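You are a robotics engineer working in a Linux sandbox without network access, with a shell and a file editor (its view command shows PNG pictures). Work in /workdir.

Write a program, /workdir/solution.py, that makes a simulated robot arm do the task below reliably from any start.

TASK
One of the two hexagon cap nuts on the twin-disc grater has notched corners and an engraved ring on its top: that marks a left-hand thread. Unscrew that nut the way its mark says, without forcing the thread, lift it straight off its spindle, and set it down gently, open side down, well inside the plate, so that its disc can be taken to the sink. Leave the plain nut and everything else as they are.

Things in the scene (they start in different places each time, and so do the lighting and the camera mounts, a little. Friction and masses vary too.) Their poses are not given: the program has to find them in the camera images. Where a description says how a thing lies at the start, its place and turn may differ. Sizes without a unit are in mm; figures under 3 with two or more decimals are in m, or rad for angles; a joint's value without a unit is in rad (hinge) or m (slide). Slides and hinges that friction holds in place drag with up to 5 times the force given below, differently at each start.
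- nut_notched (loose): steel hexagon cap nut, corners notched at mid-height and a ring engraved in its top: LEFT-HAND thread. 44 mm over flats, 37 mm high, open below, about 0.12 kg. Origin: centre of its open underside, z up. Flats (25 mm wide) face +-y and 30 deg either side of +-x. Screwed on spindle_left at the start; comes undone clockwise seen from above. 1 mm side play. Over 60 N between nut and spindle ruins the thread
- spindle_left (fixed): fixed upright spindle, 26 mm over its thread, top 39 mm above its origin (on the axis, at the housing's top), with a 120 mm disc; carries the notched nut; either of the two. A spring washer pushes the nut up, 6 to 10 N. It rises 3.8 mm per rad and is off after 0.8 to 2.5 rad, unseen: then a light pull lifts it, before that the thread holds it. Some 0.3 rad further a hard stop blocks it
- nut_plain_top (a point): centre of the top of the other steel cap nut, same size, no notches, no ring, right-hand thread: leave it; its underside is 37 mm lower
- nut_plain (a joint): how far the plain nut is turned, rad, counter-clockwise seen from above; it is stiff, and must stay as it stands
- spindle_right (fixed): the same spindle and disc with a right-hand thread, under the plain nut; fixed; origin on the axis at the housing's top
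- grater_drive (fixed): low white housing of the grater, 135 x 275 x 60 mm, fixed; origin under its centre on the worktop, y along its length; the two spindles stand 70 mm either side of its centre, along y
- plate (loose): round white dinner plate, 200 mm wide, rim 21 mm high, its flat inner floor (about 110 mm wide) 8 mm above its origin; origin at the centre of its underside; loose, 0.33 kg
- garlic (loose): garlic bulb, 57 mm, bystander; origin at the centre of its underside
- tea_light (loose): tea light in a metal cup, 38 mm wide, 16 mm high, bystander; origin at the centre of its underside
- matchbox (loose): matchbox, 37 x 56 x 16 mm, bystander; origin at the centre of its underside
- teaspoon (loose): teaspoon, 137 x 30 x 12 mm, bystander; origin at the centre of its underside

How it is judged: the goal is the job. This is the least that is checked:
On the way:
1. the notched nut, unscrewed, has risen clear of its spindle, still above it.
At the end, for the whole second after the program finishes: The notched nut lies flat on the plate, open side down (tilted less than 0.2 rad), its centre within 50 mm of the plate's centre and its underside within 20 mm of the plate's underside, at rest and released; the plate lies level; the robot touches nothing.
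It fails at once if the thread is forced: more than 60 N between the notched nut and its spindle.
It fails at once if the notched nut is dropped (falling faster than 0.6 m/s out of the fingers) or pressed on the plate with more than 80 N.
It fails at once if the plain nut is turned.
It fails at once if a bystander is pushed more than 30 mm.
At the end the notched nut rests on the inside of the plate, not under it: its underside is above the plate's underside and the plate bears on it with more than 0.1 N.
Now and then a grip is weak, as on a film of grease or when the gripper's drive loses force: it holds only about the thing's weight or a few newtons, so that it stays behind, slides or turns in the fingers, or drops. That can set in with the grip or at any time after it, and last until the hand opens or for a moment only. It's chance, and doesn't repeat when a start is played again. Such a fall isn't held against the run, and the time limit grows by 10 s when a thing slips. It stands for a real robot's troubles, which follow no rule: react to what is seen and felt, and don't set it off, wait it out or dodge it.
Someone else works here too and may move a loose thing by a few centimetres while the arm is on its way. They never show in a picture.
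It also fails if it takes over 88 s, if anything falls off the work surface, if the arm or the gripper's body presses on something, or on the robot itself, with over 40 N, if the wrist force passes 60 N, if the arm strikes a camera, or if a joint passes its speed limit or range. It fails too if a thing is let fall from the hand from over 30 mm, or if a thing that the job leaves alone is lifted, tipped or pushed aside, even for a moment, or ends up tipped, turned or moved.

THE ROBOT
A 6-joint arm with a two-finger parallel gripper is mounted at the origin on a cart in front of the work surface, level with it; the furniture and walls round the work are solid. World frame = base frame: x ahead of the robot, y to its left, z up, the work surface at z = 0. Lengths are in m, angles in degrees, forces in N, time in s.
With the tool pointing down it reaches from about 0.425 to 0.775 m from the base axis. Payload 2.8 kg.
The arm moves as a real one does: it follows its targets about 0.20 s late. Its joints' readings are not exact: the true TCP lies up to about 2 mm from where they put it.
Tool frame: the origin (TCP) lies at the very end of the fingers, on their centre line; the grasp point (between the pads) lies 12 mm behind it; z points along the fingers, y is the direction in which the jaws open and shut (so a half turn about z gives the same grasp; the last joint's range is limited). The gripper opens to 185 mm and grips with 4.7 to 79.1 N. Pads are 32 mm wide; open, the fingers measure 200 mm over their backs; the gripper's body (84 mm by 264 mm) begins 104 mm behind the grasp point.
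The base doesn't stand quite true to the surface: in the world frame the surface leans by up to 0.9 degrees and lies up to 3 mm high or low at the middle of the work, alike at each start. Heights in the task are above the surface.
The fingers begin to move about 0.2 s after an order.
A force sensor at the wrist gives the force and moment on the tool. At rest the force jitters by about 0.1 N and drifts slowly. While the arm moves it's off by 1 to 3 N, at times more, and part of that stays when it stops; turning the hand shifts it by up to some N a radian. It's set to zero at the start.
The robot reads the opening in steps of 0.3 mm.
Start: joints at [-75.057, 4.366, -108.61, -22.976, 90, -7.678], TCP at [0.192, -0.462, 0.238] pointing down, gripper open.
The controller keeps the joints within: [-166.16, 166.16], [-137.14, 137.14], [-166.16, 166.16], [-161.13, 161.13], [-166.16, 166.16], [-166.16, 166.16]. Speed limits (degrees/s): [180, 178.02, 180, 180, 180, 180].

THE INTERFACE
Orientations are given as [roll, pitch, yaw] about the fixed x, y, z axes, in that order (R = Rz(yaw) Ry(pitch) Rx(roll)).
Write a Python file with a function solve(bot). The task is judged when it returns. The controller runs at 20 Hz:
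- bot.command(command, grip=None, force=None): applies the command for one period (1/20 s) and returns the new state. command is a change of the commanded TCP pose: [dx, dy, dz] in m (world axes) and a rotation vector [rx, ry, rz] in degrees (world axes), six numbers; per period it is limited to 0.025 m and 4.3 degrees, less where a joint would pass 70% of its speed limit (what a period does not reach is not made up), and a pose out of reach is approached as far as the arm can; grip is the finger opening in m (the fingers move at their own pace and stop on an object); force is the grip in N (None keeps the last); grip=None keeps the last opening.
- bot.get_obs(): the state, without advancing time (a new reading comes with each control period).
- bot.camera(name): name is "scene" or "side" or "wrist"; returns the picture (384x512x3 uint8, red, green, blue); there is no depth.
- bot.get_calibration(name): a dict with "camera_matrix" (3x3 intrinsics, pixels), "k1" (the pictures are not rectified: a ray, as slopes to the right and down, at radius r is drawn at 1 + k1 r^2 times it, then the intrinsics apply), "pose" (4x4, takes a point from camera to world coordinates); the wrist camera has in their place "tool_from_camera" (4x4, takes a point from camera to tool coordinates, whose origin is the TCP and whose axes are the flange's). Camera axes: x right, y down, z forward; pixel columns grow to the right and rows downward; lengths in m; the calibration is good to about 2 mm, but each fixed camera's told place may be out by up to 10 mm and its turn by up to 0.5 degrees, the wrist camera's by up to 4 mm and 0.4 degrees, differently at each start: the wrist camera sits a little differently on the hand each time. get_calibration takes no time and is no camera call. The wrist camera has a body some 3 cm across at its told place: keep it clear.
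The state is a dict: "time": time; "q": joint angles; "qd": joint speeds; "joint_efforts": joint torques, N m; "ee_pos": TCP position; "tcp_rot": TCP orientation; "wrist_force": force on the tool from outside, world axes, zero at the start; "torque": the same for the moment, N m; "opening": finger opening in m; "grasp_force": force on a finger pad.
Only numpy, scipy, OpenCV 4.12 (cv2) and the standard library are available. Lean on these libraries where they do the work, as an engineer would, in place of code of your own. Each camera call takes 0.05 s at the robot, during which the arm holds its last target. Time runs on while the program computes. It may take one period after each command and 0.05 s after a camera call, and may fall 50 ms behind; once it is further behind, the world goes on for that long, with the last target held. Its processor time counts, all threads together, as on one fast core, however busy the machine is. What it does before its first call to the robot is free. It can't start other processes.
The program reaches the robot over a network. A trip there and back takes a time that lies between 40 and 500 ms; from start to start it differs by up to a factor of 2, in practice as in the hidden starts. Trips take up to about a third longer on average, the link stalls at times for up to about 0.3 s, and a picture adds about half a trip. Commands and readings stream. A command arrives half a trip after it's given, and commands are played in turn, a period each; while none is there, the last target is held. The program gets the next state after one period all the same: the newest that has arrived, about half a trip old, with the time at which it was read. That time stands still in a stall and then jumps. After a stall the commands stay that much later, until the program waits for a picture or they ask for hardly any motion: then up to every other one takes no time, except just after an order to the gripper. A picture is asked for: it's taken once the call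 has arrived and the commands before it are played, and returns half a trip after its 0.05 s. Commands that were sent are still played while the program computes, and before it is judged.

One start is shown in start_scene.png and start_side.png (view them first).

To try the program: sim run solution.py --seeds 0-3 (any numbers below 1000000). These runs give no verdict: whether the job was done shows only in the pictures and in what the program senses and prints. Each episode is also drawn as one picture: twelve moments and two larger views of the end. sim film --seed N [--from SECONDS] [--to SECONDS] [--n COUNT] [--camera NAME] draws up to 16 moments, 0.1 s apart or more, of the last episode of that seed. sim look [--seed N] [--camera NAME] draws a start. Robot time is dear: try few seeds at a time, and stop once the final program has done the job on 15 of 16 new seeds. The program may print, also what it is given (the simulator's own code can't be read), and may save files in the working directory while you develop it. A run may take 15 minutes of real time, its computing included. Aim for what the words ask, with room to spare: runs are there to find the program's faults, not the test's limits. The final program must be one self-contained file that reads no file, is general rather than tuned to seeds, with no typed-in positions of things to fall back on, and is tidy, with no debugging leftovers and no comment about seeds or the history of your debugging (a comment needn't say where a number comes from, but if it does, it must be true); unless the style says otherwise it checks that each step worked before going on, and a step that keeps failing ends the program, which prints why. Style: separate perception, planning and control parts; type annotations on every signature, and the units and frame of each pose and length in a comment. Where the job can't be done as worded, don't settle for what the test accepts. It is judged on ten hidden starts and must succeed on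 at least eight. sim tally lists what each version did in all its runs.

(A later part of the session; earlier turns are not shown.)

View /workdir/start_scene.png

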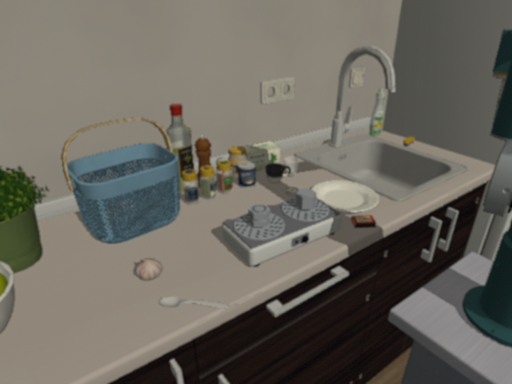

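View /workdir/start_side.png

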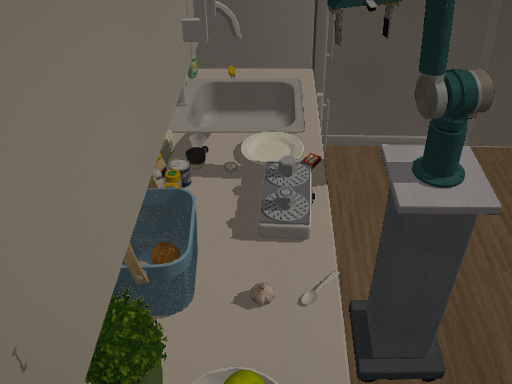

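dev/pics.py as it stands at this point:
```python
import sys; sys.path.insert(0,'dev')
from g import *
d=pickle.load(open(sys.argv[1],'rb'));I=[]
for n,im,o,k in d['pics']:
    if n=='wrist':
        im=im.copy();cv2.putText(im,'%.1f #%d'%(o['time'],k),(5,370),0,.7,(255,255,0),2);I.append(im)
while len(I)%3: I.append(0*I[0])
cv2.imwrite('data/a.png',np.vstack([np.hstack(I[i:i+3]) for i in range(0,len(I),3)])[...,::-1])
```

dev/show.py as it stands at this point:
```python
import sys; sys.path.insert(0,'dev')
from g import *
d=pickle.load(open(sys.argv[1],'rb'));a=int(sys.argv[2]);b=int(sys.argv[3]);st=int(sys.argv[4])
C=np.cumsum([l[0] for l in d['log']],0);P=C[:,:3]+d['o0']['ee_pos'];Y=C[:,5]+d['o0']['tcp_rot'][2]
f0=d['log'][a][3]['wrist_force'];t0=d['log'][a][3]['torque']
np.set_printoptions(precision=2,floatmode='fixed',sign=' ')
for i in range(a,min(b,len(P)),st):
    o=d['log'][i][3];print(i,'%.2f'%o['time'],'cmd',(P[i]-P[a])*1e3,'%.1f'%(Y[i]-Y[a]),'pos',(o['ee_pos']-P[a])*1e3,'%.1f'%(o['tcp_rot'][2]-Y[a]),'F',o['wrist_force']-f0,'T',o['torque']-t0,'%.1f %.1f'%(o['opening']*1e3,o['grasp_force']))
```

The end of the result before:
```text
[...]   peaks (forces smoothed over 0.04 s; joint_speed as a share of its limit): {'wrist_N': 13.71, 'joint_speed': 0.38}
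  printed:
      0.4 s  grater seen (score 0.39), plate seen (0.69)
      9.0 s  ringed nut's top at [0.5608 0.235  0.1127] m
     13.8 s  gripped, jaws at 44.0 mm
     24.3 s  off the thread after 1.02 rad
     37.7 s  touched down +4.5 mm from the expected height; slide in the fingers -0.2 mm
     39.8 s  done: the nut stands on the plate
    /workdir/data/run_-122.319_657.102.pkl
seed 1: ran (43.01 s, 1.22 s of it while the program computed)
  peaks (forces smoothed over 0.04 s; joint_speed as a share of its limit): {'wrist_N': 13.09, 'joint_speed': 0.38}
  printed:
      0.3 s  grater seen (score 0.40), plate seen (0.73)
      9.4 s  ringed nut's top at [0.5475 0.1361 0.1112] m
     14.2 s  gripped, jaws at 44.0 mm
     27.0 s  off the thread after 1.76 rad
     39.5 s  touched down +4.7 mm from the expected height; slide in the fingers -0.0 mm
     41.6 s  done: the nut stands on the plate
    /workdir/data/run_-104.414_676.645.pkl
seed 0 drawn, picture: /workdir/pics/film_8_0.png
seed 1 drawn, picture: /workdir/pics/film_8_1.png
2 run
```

View /workdir/pics/film_8_1.png

```bash
cd /workdir; f=data/run_-104.414_676.645.pkl; python3 dev/pics.py $f; python3 dev/show.py $f 215 800 6
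```

View /workdir/data/a.png

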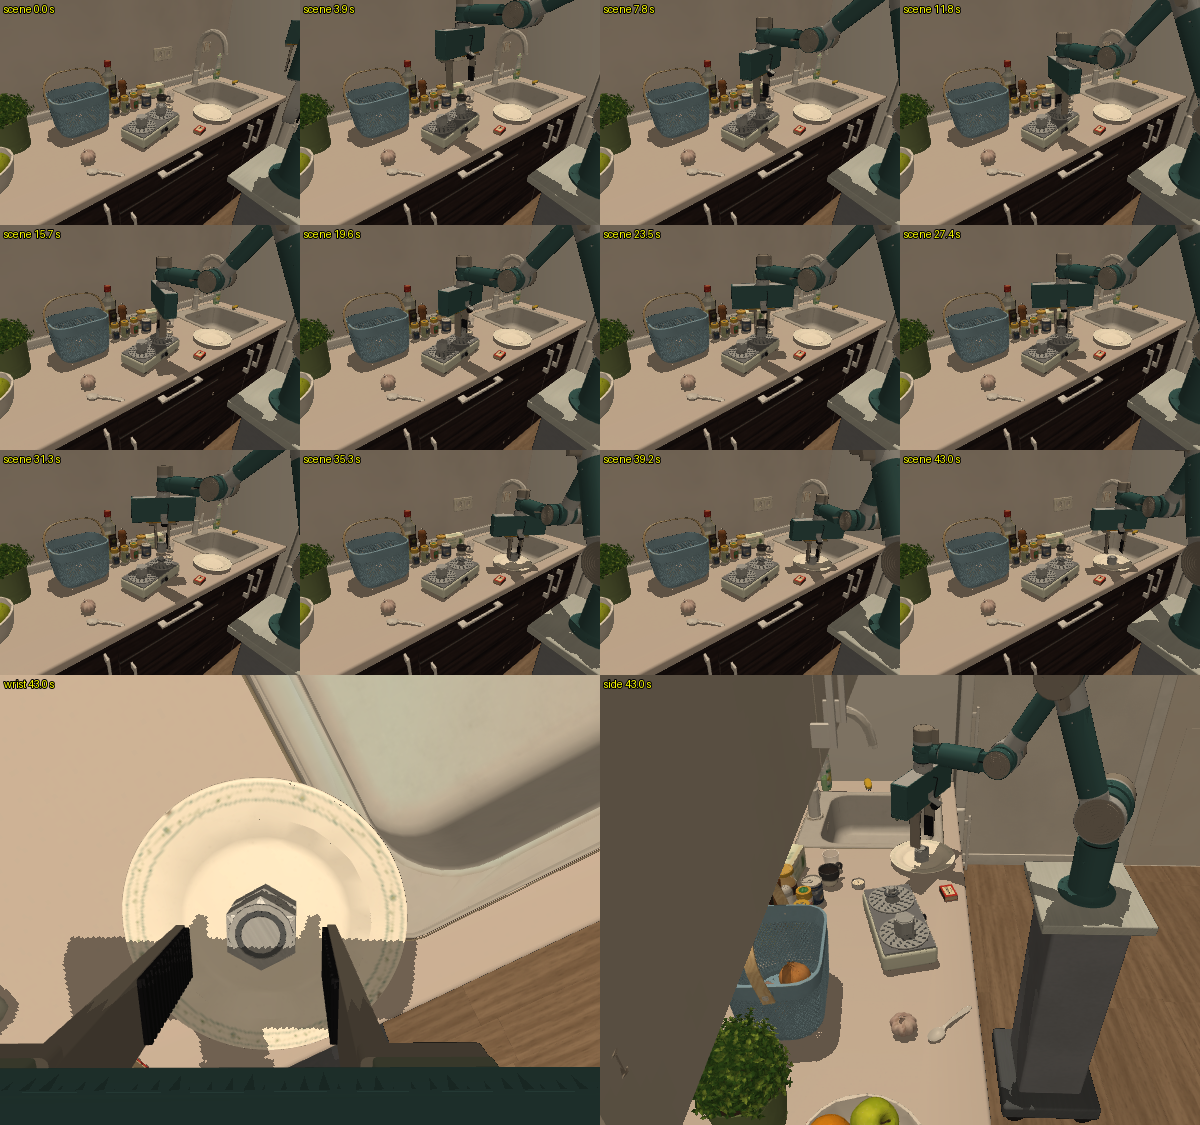

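```text
215 12.73 cmd [ 0.00  0.00  0.00] 0.0 pos [-0.04 -0.46  0.67] 0.0 F [ 0.00  0.00  0.00] T [ 0.00  0.00  0.00] 74.9 0.0
221 13.03 cmd [ 0.00  0.00  0.00] 0.0 pos [ 0.06 -0.45  0.74] 0.0 F [ 0.06  0.07 -0.08] T [-0.02  0.01  0.01] 53.0 0.0
227 13.34 cmd [ 0.00  0.00  0.00] 0.0 pos [ 0.06 -0.46  0.75] 0.0 F [-1.02 -0.21  0.35] T [-0.11  0.28 -0.03] 44.3 6.0
233 13.64 cmd [ 0.00  0.00  0.00] 0.0 pos [ 0.11 -0.45  0.78] 0.0 F [ 1.14  0.21 -0.64] T [ 0.03 -0.28 -0.00] 44.0 25.0
239 13.94 cmd [ 0.00  0.00  0.00] 0.0 pos [ 0.11 -0.45  0.78] 0.0 F [ 1.18  0.17 -0.68] T [ 0.04 -0.28 -0.00] 44.0 25.0
245 14.42 cmd [ 0.00  0.00  0.20] 0.0 pos [ 0.11 -0.48  0.77] 0.0 F [ 1.04  0.19 -0.76] T [ 0.04 -0.29  0.01] 44.0 25.0
251 14.72 cmd [ 0.00  0.00  0.44] 0.0 pos [ 0.07 -0.52  0.89] -0.0 F [ 2.05  1.53 -3.61] T [ 0.38 -0.54 -0.02] 44.0 25.0
257 15.01 cmd [ 0.00  0.00  0.72] -1.9 pos [-0.03 -0.56  0.98] -0.0 F [ 3.16  0.93 -5.85] T [ 0.25 -0.79 -0.03] 44.0 25.0
263 15.31 cmd [ 0.00  0.00  1.01] -5.7 pos [-0.29 -0.61  1.13] -2.3 F [ 0.89  0.11 -6.24] T [-0.01 -0.19  0.02] 44.0 25.0
269 15.62 cmd [ 0.00  0.00  1.31] -9.5 pos [-0.36 -0.64  1.39] -6.1 F [ 0.46 -0.40 -6.94] T [-0.06 -0.04  0.03] 44.0 25.0
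275 15.92 cmd [ 0.00  0.00  1.56] -13.2 pos [-0.26 -0.61  1.64] -9.3 F [ 0.28 -0.22 -8.86] T [-0.06  0.11  0.01] 44.0 25.0
281 16.22 cmd [ 0.00  0.00  1.79] -17.0 pos [-0.19 -0.58  1.94] -13.0 F [  0.37  -0.40 -10.60] T [-0.02  0.05  0.02] 44.0 25.0
287 16.52 cmd [ 0.00  0.00  1.97] -20.8 pos [-0.12 -0.59  2.25] -16.7 F [  0.54  -0.15 -11.94] T [ 0.04  0.02  0.01] 44.0 25.0
293 16.82 cmd [ 0.00  0.00  2.14] -24.6 pos [-0.05 -0.56  2.54] -20.5 F [  0.68   0.15 -12.56] T [ 0.09  0.08  0.02] 44.0 25.0
299 17.12 cmd [ 0.00  0.00  2.29] -28.4 pos [ 0.01 -0.59  2.77] -24.3 F [  1.38  -0.44 -13.42] T [-0.02  0.01  0.02] 44.0 25.0
305 17.41 cmd [ 0.00  0.00  2.43] -32.1 pos [ 0.11 -0.54  3.04] -28.0 F [  1.10  -0.41 -13.43] T [ 0.07  0.06  0.01] 44.0 25.0
311 17.72 cmd [ 0.00  0.00  2.58] -35.9 pos [ 0.20 -0.50  3.29] -31.9 F [  1.77   0.19 -12.98] T [ 0.12  0.03 -0.00] 44.0 25.0
317 18.02 cmd [ 0.00  0.00  2.74] -39.7 pos [ 0.30 -0.52  3.51] -35.7 F [  1.83  -0.29 -12.14] T [ 0.09 -0.01  0.01] 44.0 25.0
323 18.31 cmd [ 0.00  0.00  2.91] -43.5 pos [ 0.33 -0.50  3.70] -39.3 F [  2.44  -0.63 -11.46] T [ 0.07 -0.05  0.01] 44.0 25.0
329 18.62 cmd [ 0.00  0.00  3.10] -47.3 pos [ 0.33 -0.51  3.88] -43.2 F [  2.99  -0.57 -10.62] T [ 0.07 -0.15  0.01] 44.0 25.0
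335 18.92 cmd [ 0.00  0.00  3.32] -51.1 pos [ 0.37 -0.53  4.14] -47.0 F [ 2.82 -1.11 -9.22] T [ 0.07 -0.12 -0.00] 44.0 25.0
341 19.21 cmd [ 0.00  0.00  3.55] -54.8 pos [ 0.36 -0.51  4.33] -50.7 F [ 2.96 -1.27 -8.18] T [ 0.05 -0.13  0.01] 44.0 25.0
347 19.52 cmd [ 0.00  0.00  3.81] -58.6 pos [ 0.37 -0.51  4.58] -54.6 F [ 3.16 -1.38 -7.08] T [ 0.04 -0.13  0.01] 44.0 25.0
353 19.81 cmd [ 0.00  0.00  4.09] -62.4 pos [ 0.33 -0.52  4.79] -58.2 F [ 3.71 -2.06 -6.44] T [ 0.03 -0.16  0.00] 44.0 25.0
359 20.11 cmd [ 0.00  0.00  4.38] -66.2 pos [ 0.25 -0.52  4.97] -62.0 F [ 3.40 -1.54 -6.12] T [ 0.06 -0.16  0.01] 44.0 25.0
365 20.42 cmd [ 0.00  0.00  4.68] -70.0 pos [ 0.23 -0.53  5.26] -65.9 F [ 3.87 -1.74 -5.86] T [ 0.04 -0.18 -0.00] 44.0 25.0
371 20.72 cmd [ 0.00  0.00  4.98] -73.7 pos [ 0.18 -0.56  5.49] -69.7 F [ 3.76 -2.30 -5.33] T [ 0.05 -0.18 -0.01] 44.0 25.0
377 21.02 cmd [ 0.00  0.00  5.29] -77.5 pos [ 0.13 -0.53  5.75] -73.5 F [ 3.90 -2.40 -5.49] T [ 0.05 -0.19 -0.01] 44.0 25.0
383 21.32 cmd [ 0.00  0.00  5.59] -81.3 pos [ 0.06 -0.55  5.96] -77.3 F [ 3.56 -2.72 -5.95] T [ 0.05 -0.17 -0.01] 44.0 25.0
389 21.62 cmd [ 0.00  0.00  5.88] -85.1 pos [ 0.04 -0.55  6.23] -81.0 F [ 3.60 -2.82 -6.57] T [ 0.07 -0.17 -0.02] 44.0 25.0
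395 21.92 cmd [ 0.00  0.00  6.16] -88.9 pos [ 0.07 -0.56  6.56] -84.8 F [ 3.80 -3.11 -7.15] T [ 0.03 -0.24 -0.04] 44.0 25.0
401 22.22 cmd [ 0.00  0.00  6.42] -92.6 pos [ 0.05 -0.55  6.82] -88.6 F [ 4.27 -3.18 -7.66] T [ 0.05 -0.24 -0.01] 44.0 25.0
407 22.52 cmd [ 0.00  0.00  6.68] -96.4 pos [ 0.07 -0.53  7.12] -92.4 F [ 3.91 -3.66 -7.76] T [ 0.06 -0.20 -0.04] 44.0 25.0
413 22.81 cmd [ 0.00  0.00  6.95] -100.2 pos [ 0.28 -0.53  7.62] -96.1 F [ 3.36 -3.80 -5.80] T [ 0.05  0.00 -0.06] 44.0 25.0
419 23.12 cmd [ 0.00  0.00  7.20] -100.8 pos [ 0.70 -0.50  8.45] -99.8 F [ 0.88 -5.14 -0.93] T [-0.23  0.57 -0.07] 44.0 25.0
425 23.42 cmd [ 0.00  0.00  7.44] -100.8 pos [ 0.50 -0.54  8.41] -100.8 F [ 2.80 -5.19  0.84] T [-0.22  0.11 -0.05] 44.0 25.0
431 23.71 cmd [ 0.00  0.00  7.68] -100.8 pos [ 0.43 -0.53  8.48] -100.8 F [ 3.05 -5.05  0.50] T [-0.19  0.06 -0.06] 44.0 25.0
437 24.02 cmd [ 0.00  0.00  7.92] -100.8 pos [ 0.30 -0.57  8.61] -100.9 F [ 3.76 -4.63  0.43] T [-0.11 -0.12 -0.06] 44.0 25.0
443 24.32 cmd [ 0.00  0.00  8.16] -100.8 pos [ 0.17 -0.55  8.77] -100.9 F [ 4.46 -4.60  0.37] T [-0.03 -0.35 -0.07] 44.0 25.0
449 24.62 cmd [ 0.00  0.00  8.40] -100.8 pos [ 0.22 -0.56  9.02] -100.9 F [ 3.72 -4.49  0.69] T [-0.06 -0.13 -0.09] 44.0 25.0
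455 24.91 cmd [ 0.00  0.00  8.82] -100.8 pos [ 0.24 -0.55  9.31] -100.9 F [ 3.77 -4.54  1.03] T [-0.07 -0.13 -0.09] 44.0 25.0
461 25.21 cmd [ 0.00  0.00  9.42] -100.8 pos [ 0.21 -0.56  9.73] -100.9 F [ 3.93 -4.47  1.44] T [-0.05 -0.18 -0.07] 44.0 25.0
467 25.51 cmd [  0.00   0.00  10.02] -100.8 pos [ 0.15 -0.55 10.23] -100.8 F [ 4.50 -4.14  0.68] T [-0.02 -0.28 -0.05] 44.0 25.0
473 25.82 cmd [  0.00   0.00  10.62] -100.8 pos [ 0.04 -0.58 10.75] -100.9 F [ 4.09 -4.30  0.36] T [-0.04 -0.22 -0.04] 44.0 25.0
479 26.11 cmd [  0.00   0.00  11.22] -100.8 pos [ 0.01 -0.57 11.30] -100.9 F [ 3.81 -4.56 -0.01] T [-0.05 -0.12 -0.03] 44.0 25.0
485 26.41 cmd [  0.00   0.00  11.82] -100.8 pos [ 0.02 -0.58 11.91] -100.8 F [ 3.55 -4.60 -0.44] T [-0.05 -0.09 -0.03] 44.0 25.0
491 26.72 cmd [  0.00   0.00  12.42] -100.8 pos [-0.01 -0.32 12.56] -100.8 F [ 3.47 -4.63 -0.75] T [-0.09 -0.05 -0.04] 44.0 25.0
497 27.24 cmd [  0.00   0.00  13.32] -100.8 pos [ 0.02 -0.30 13.30] -100.8 F [ 3.46 -4.52 -1.06] T [-0.08 -0.03 -0.02] 44.0 25.0
503 27.54 cmd [  0.00   0.00  14.94] -100.8 pos [-0.00 -0.32 14.22] -100.8 F [ 3.65 -4.57 -1.53] T [-0.06 -0.03 -0.03] 44.0 25.0
509 27.84 cmd [  0.00   0.00  17.28] -100.8 pos [ 0.05 -0.30 16.00] -100.8 F [ 3.42 -4.47 -1.46] T [-0.05 -0.03 -0.03] 44.0 25.0
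515 28.14 cmd [  0.00   0.00  20.34] -100.8 pos [ 0.06 -0.32 18.43] -100.8 F [ 3.66 -4.56 -1.40] T [-0.06 -0.02 -0.04] 44.0 25.0
521 28.43 cmd [  0.00   0.00  24.12] -100.8 pos [ 0.06 -0.30 21.39] -100.8 F [ 3.31 -4.84 -1.70] T [-0.05 -0.02 -0.03] 44.0 25.0
527 28.74 cmd [  0.00   0.00  28.62] -100.8 pos [ 0.05 -0.29 24.99] -100.8 F [ 3.34 -4.46 -1.46] T [-0.06 -0.02 -0.02] 44.0 25.0
533 29.04 cmd [  0.00   0.00  33.84] -100.8 pos [ 0.07 -0.30 29.49] -100.8 F [ 3.61 -4.50 -1.55] T [-0.05 -0.03 -0.04] 44.0 25.0
539 29.34 cmd [  0.00   0.00  39.78] -100.8 pos [ 0.07 -0.28 34.72] -100.8 F [ 3.19 -4.75 -1.53] T [-0.07 -0.01 -0.04] 44.0 25.0
545 29.64 cmd [  0.00   0.00  46.44] -100.8 pos [ 0.08 -0.30 40.67] -100.8 F [ 3.59 -4.58 -1.60] T [-0.05 -0.03 -0.04] 44.0 25.0
551 29.94 cmd [  0.00   0.00  53.82] -100.8 pos [ 0.09 -0.30 47.33] -100.8 F [ 3.49 -4.43 -1.42] T [-0.06 -0.02 -0.04] 44.0 25.0
557 30.24 cmd [  0.00   0.00  57.78] -100.8 pos [ 0.08 -0.31 54.73] -100.8 F [ 3.45 -4.25 -1.48] T [-0.06 -0.02 -0.03] 44.0 25.0
563 30.74 cmd [  0.00   0.00  57.41] -100.8 pos [ 0.01 -0.31 58.39] -100.8 F [ 3.46 -4.37 -1.49] T [-0.04 -0.02 -0.03] 44.0 25.0
569 31.04 cmd [ 0.00 -0.42 56.59] -100.8 pos [ 0.02 -0.32 58.42] -100.8 F [ 3.47 -4.45 -1.47] T [-0.06 -0.02 -0.03] 44.0 25.0
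575 31.34 cmd [ -0.24 -19.91  56.59] -100.8 pos [ 1.28 -2.65 58.93] -100.9 F [ 3.12 -4.09 -1.25] T [-0.01 -0.00 -0.03] 44.0 25.0
581 31.63 cmd [ -3.44 -64.52  56.59] -100.8 pos [  0.03 -25.21  57.18] -100.8 F [ 4.00 -3.98 -1.93] T [-0.01 -0.02 -0.03] 44.0 25.0
587 31.94 cmd [ -13.75 -124.39   56.59] -100.8 pos [ -4.15 -73.02  57.44] -100.9 F [ 3.15 -3.85 -1.71] T [-0.03 -0.04 -0.04] 44.0 25.0
593 32.24 cmd [ -32.45 -186.60   56.59] -100.8 pos [ -15.39 -133.10   57.53] -100.9 F [ 2.69 -4.97 -1.26] T [-0.05 -0.04 -0.04] 44.0 25.0
599 32.53 cmd [ -55.54 -239.20   56.59] -100.8 pos [ -33.59 -191.09   57.57] -100.9 F [ 3.50 -4.86 -1.86] T [-0.07 -0.04 -0.03] 44.0 25.0
605 32.84 cmd [ -75.40 -274.39   56.59] -100.8 pos [ -57.04 -243.33   57.61] -100.9 F [ 3.31 -4.79 -0.91] T [-0.10 -0.02 -0.04] 44.0 25.0
611 33.14 cmd [ -84.71 -288.78   56.59] -100.8 pos [ -75.95 -276.10   57.48] -100.9 F [ 2.90 -4.79 -1.30] T [-0.10 -0.01 -0.02] 44.0 25.0
617 33.44 cmd [ -84.91 -289.08   56.59] -100.8 pos [ -83.96 -288.33   57.39] -100.9 F [ 3.28 -4.58 -1.42] T [-0.07 -0.01 -0.03] 44.0 25.0
623 33.92 cmd [ -84.85 -289.05   55.25] -100.8 pos [ -84.74 -289.43   57.36] -100.8 F [ 3.24 -4.49 -1.31] T [-0.06 -0.03 -0.03] 44.0 25.0
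629 34.21 cmd [ -84.09 -288.75   36.44] -100.8 pos [ -83.67 -290.02   56.82] -100.8 F [ 3.27 -4.83 -0.55] T [-0.06 -0.03 -0.04] 44.0 25.0
635 34.52 cmd [ -82.75 -288.21    3.66] -100.8 pos [ -83.65 -290.02   34.33] -100.8 F [ 3.95 -4.53 -0.74] T [-0.07 -0.02 -0.04] 44.0 25.0
641 34.81 cmd [ -81.47 -287.69  -27.76] -100.8 pos [ -82.84 -290.45    2.69] -100.9 F [ 3.08 -4.63 -1.42] T [-0.06 -0.03 -0.04] 44.0 25.0
647 35.11 cmd [ -80.85 -287.44  -43.12] -100.8 pos [ -82.42 -290.63  -27.70] -101.0 F [ 3.53 -4.80 -1.31] T [-0.06 -0.04 -0.03] 44.0 25.0
653 35.42 cmd [ -80.83 -287.43  -43.46] -100.8 pos [ -81.29 -288.75  -41.54] -100.9 F [ 3.42 -4.27 -1.47] T [-0.06 -0.03 -0.04] 44.0 25.0
659 35.89 cmd [ -80.80 -287.45  -43.72] -100.8 pos [ -80.60 -287.93  -42.47] -100.8 F [ 3.14 -4.56 -1.10] T [-0.06 -0.03 -0.04] 44.0 25.0
665 36.19 cmd [ -79.72 -288.04  -52.64] -100.8 pos [ -80.26 -288.10  -43.86] -100.8 F [ 3.04 -4.58 -0.87] T [-0.06 -0.02 -0.03] 44.0 25.0
671 36.48 cmd [ -79.26 -288.29  -56.43] -100.8 pos [ -79.73 -288.36  -52.77] -100.8 F [ 3.35 -4.90 -1.58] T [-0.09 -0.03 -0.03] 44.3 11.9
677 36.79 cmd [ -79.26 -288.29  -56.43] -100.8 pos [ -79.10 -288.64  -55.44] -100.8 F [ 3.30 -4.75 -1.38] T [-0.07 -0.03 -0.04] 44.3 12.0
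683 37.08 cmd [ -79.26 -288.29  -56.43] -100.8 pos [ -79.02 -288.70  -55.50] -100.8 F [ 3.28 -4.73 -1.16] T [-0.06 -0.03 -0.05] 44.3 12.0
689 37.39 cmd [ -79.26 -288.29  -57.18] -100.8 pos [ -79.02 -288.71  -55.63] -100.8 F [ 3.39 -4.47 -1.23] T [-0.07 -0.02 -0.03] 44.3 12.0
695 37.69 cmd [ -79.26 -288.29  -58.08] -100.8 pos [ -79.10 -288.66  -56.49] -100.8 F [ 3.45 -4.63 -1.28] T [-0.07 -0.03 -0.03] 44.3 12.0
701 37.98 cmd [ -79.26 -288.29  -58.98] -100.8 pos [ -79.12 -288.65  -57.38] -100.8 F [ 3.38 -4.50 -1.33] T [-0.06 -0.02 -0.04] 44.3 12.0
707 38.28 cmd [ -79.26 -288.29  -59.88] -100.8 pos [ -79.06 -288.70  -58.21] -100.8 F [ 3.75 -4.70 -1.14] T [-0.06 -0.03 -0.04] 44.3 12.0
713 38.59 cmd [ -79.26 -288.29  -60.78] -100.8 pos [ -79.13 -288.65  -59.19] -100.8 F [ 3.59 -4.67 -1.28] T [-0.07 -0.03 -0.03] 44.3 12.0
719 38.88 cmd [ -79.26 -288.29  -61.68] -100.8 pos [ -78.96 -288.73  -59.95] -100.8 F [ 3.50 -4.60 -1.21] T [-0.07 -0.05 -0.04] 44.3 12.0
725 39.19 cmd [ -79.26 -288.29  -62.28] -100.8 pos [ -78.87 -288.77  -60.67] -100.8 F [ 2.85 -4.12  3.01] T [-0.02  0.07 -0.04] 44.3 12.0
731 39.48 cmd [ -79.26 -288.29  -62.28] -100.8 pos [ -78.48 -288.98  -60.72] -100.8 F [ 2.18 -3.85  6.72] T [-0.01  0.20 -0.04] 44.3 12.0
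737 39.79 cmd [ -79.26 -288.29  -62.28] -100.8 pos [ -78.43 -288.97  -60.73] -100.8 F [ 2.16 -3.62  6.92] T [ 0.03  0.25 -0.05] 44.3 12.0
743 40.08 cmd [ -79.26 -288.29  -61.84] -100.8 pos [ -78.92 -288.74  -61.44] -100.8 F [ 3.29 -4.66  0.03] T [-0.06 -0.02 -0.04] 73.9 0.0
749 40.39 cmd [ -79.26 -288.29  -43.40] -100.8 pos [ -79.07 -288.68  -61.56] -100.8 F [ 3.86 -4.77  0.88] T [-0.09 -0.08 -0.03] 74.9 0.0
755 40.69 cmd [ -79.26 -288.29  -17.07] -100.8 pos [ -81.96 -287.28  -48.38] -100.8 F [ 3.00 -4.81 -0.80] T [-0.06 -0.03 -0.04] 74.9 0.0
761 40.98 cmd [ -79.26 -288.29  -10.28] -100.8 pos [ -80.68 -287.88  -22.34] -100.8 F [ 3.31 -4.47  0.74] T [-0.06 -0.03 -0.04] 74.9 0.0
767 41.29 cmd [ -79.26 -288.29  -10.28] -100.8 pos [ -79.50 -288.46  -10.60] -100.8 F [ 3.60 -4.46  0.12] T [-0.06 -0.03 -0.04] 74.9 0.0
```

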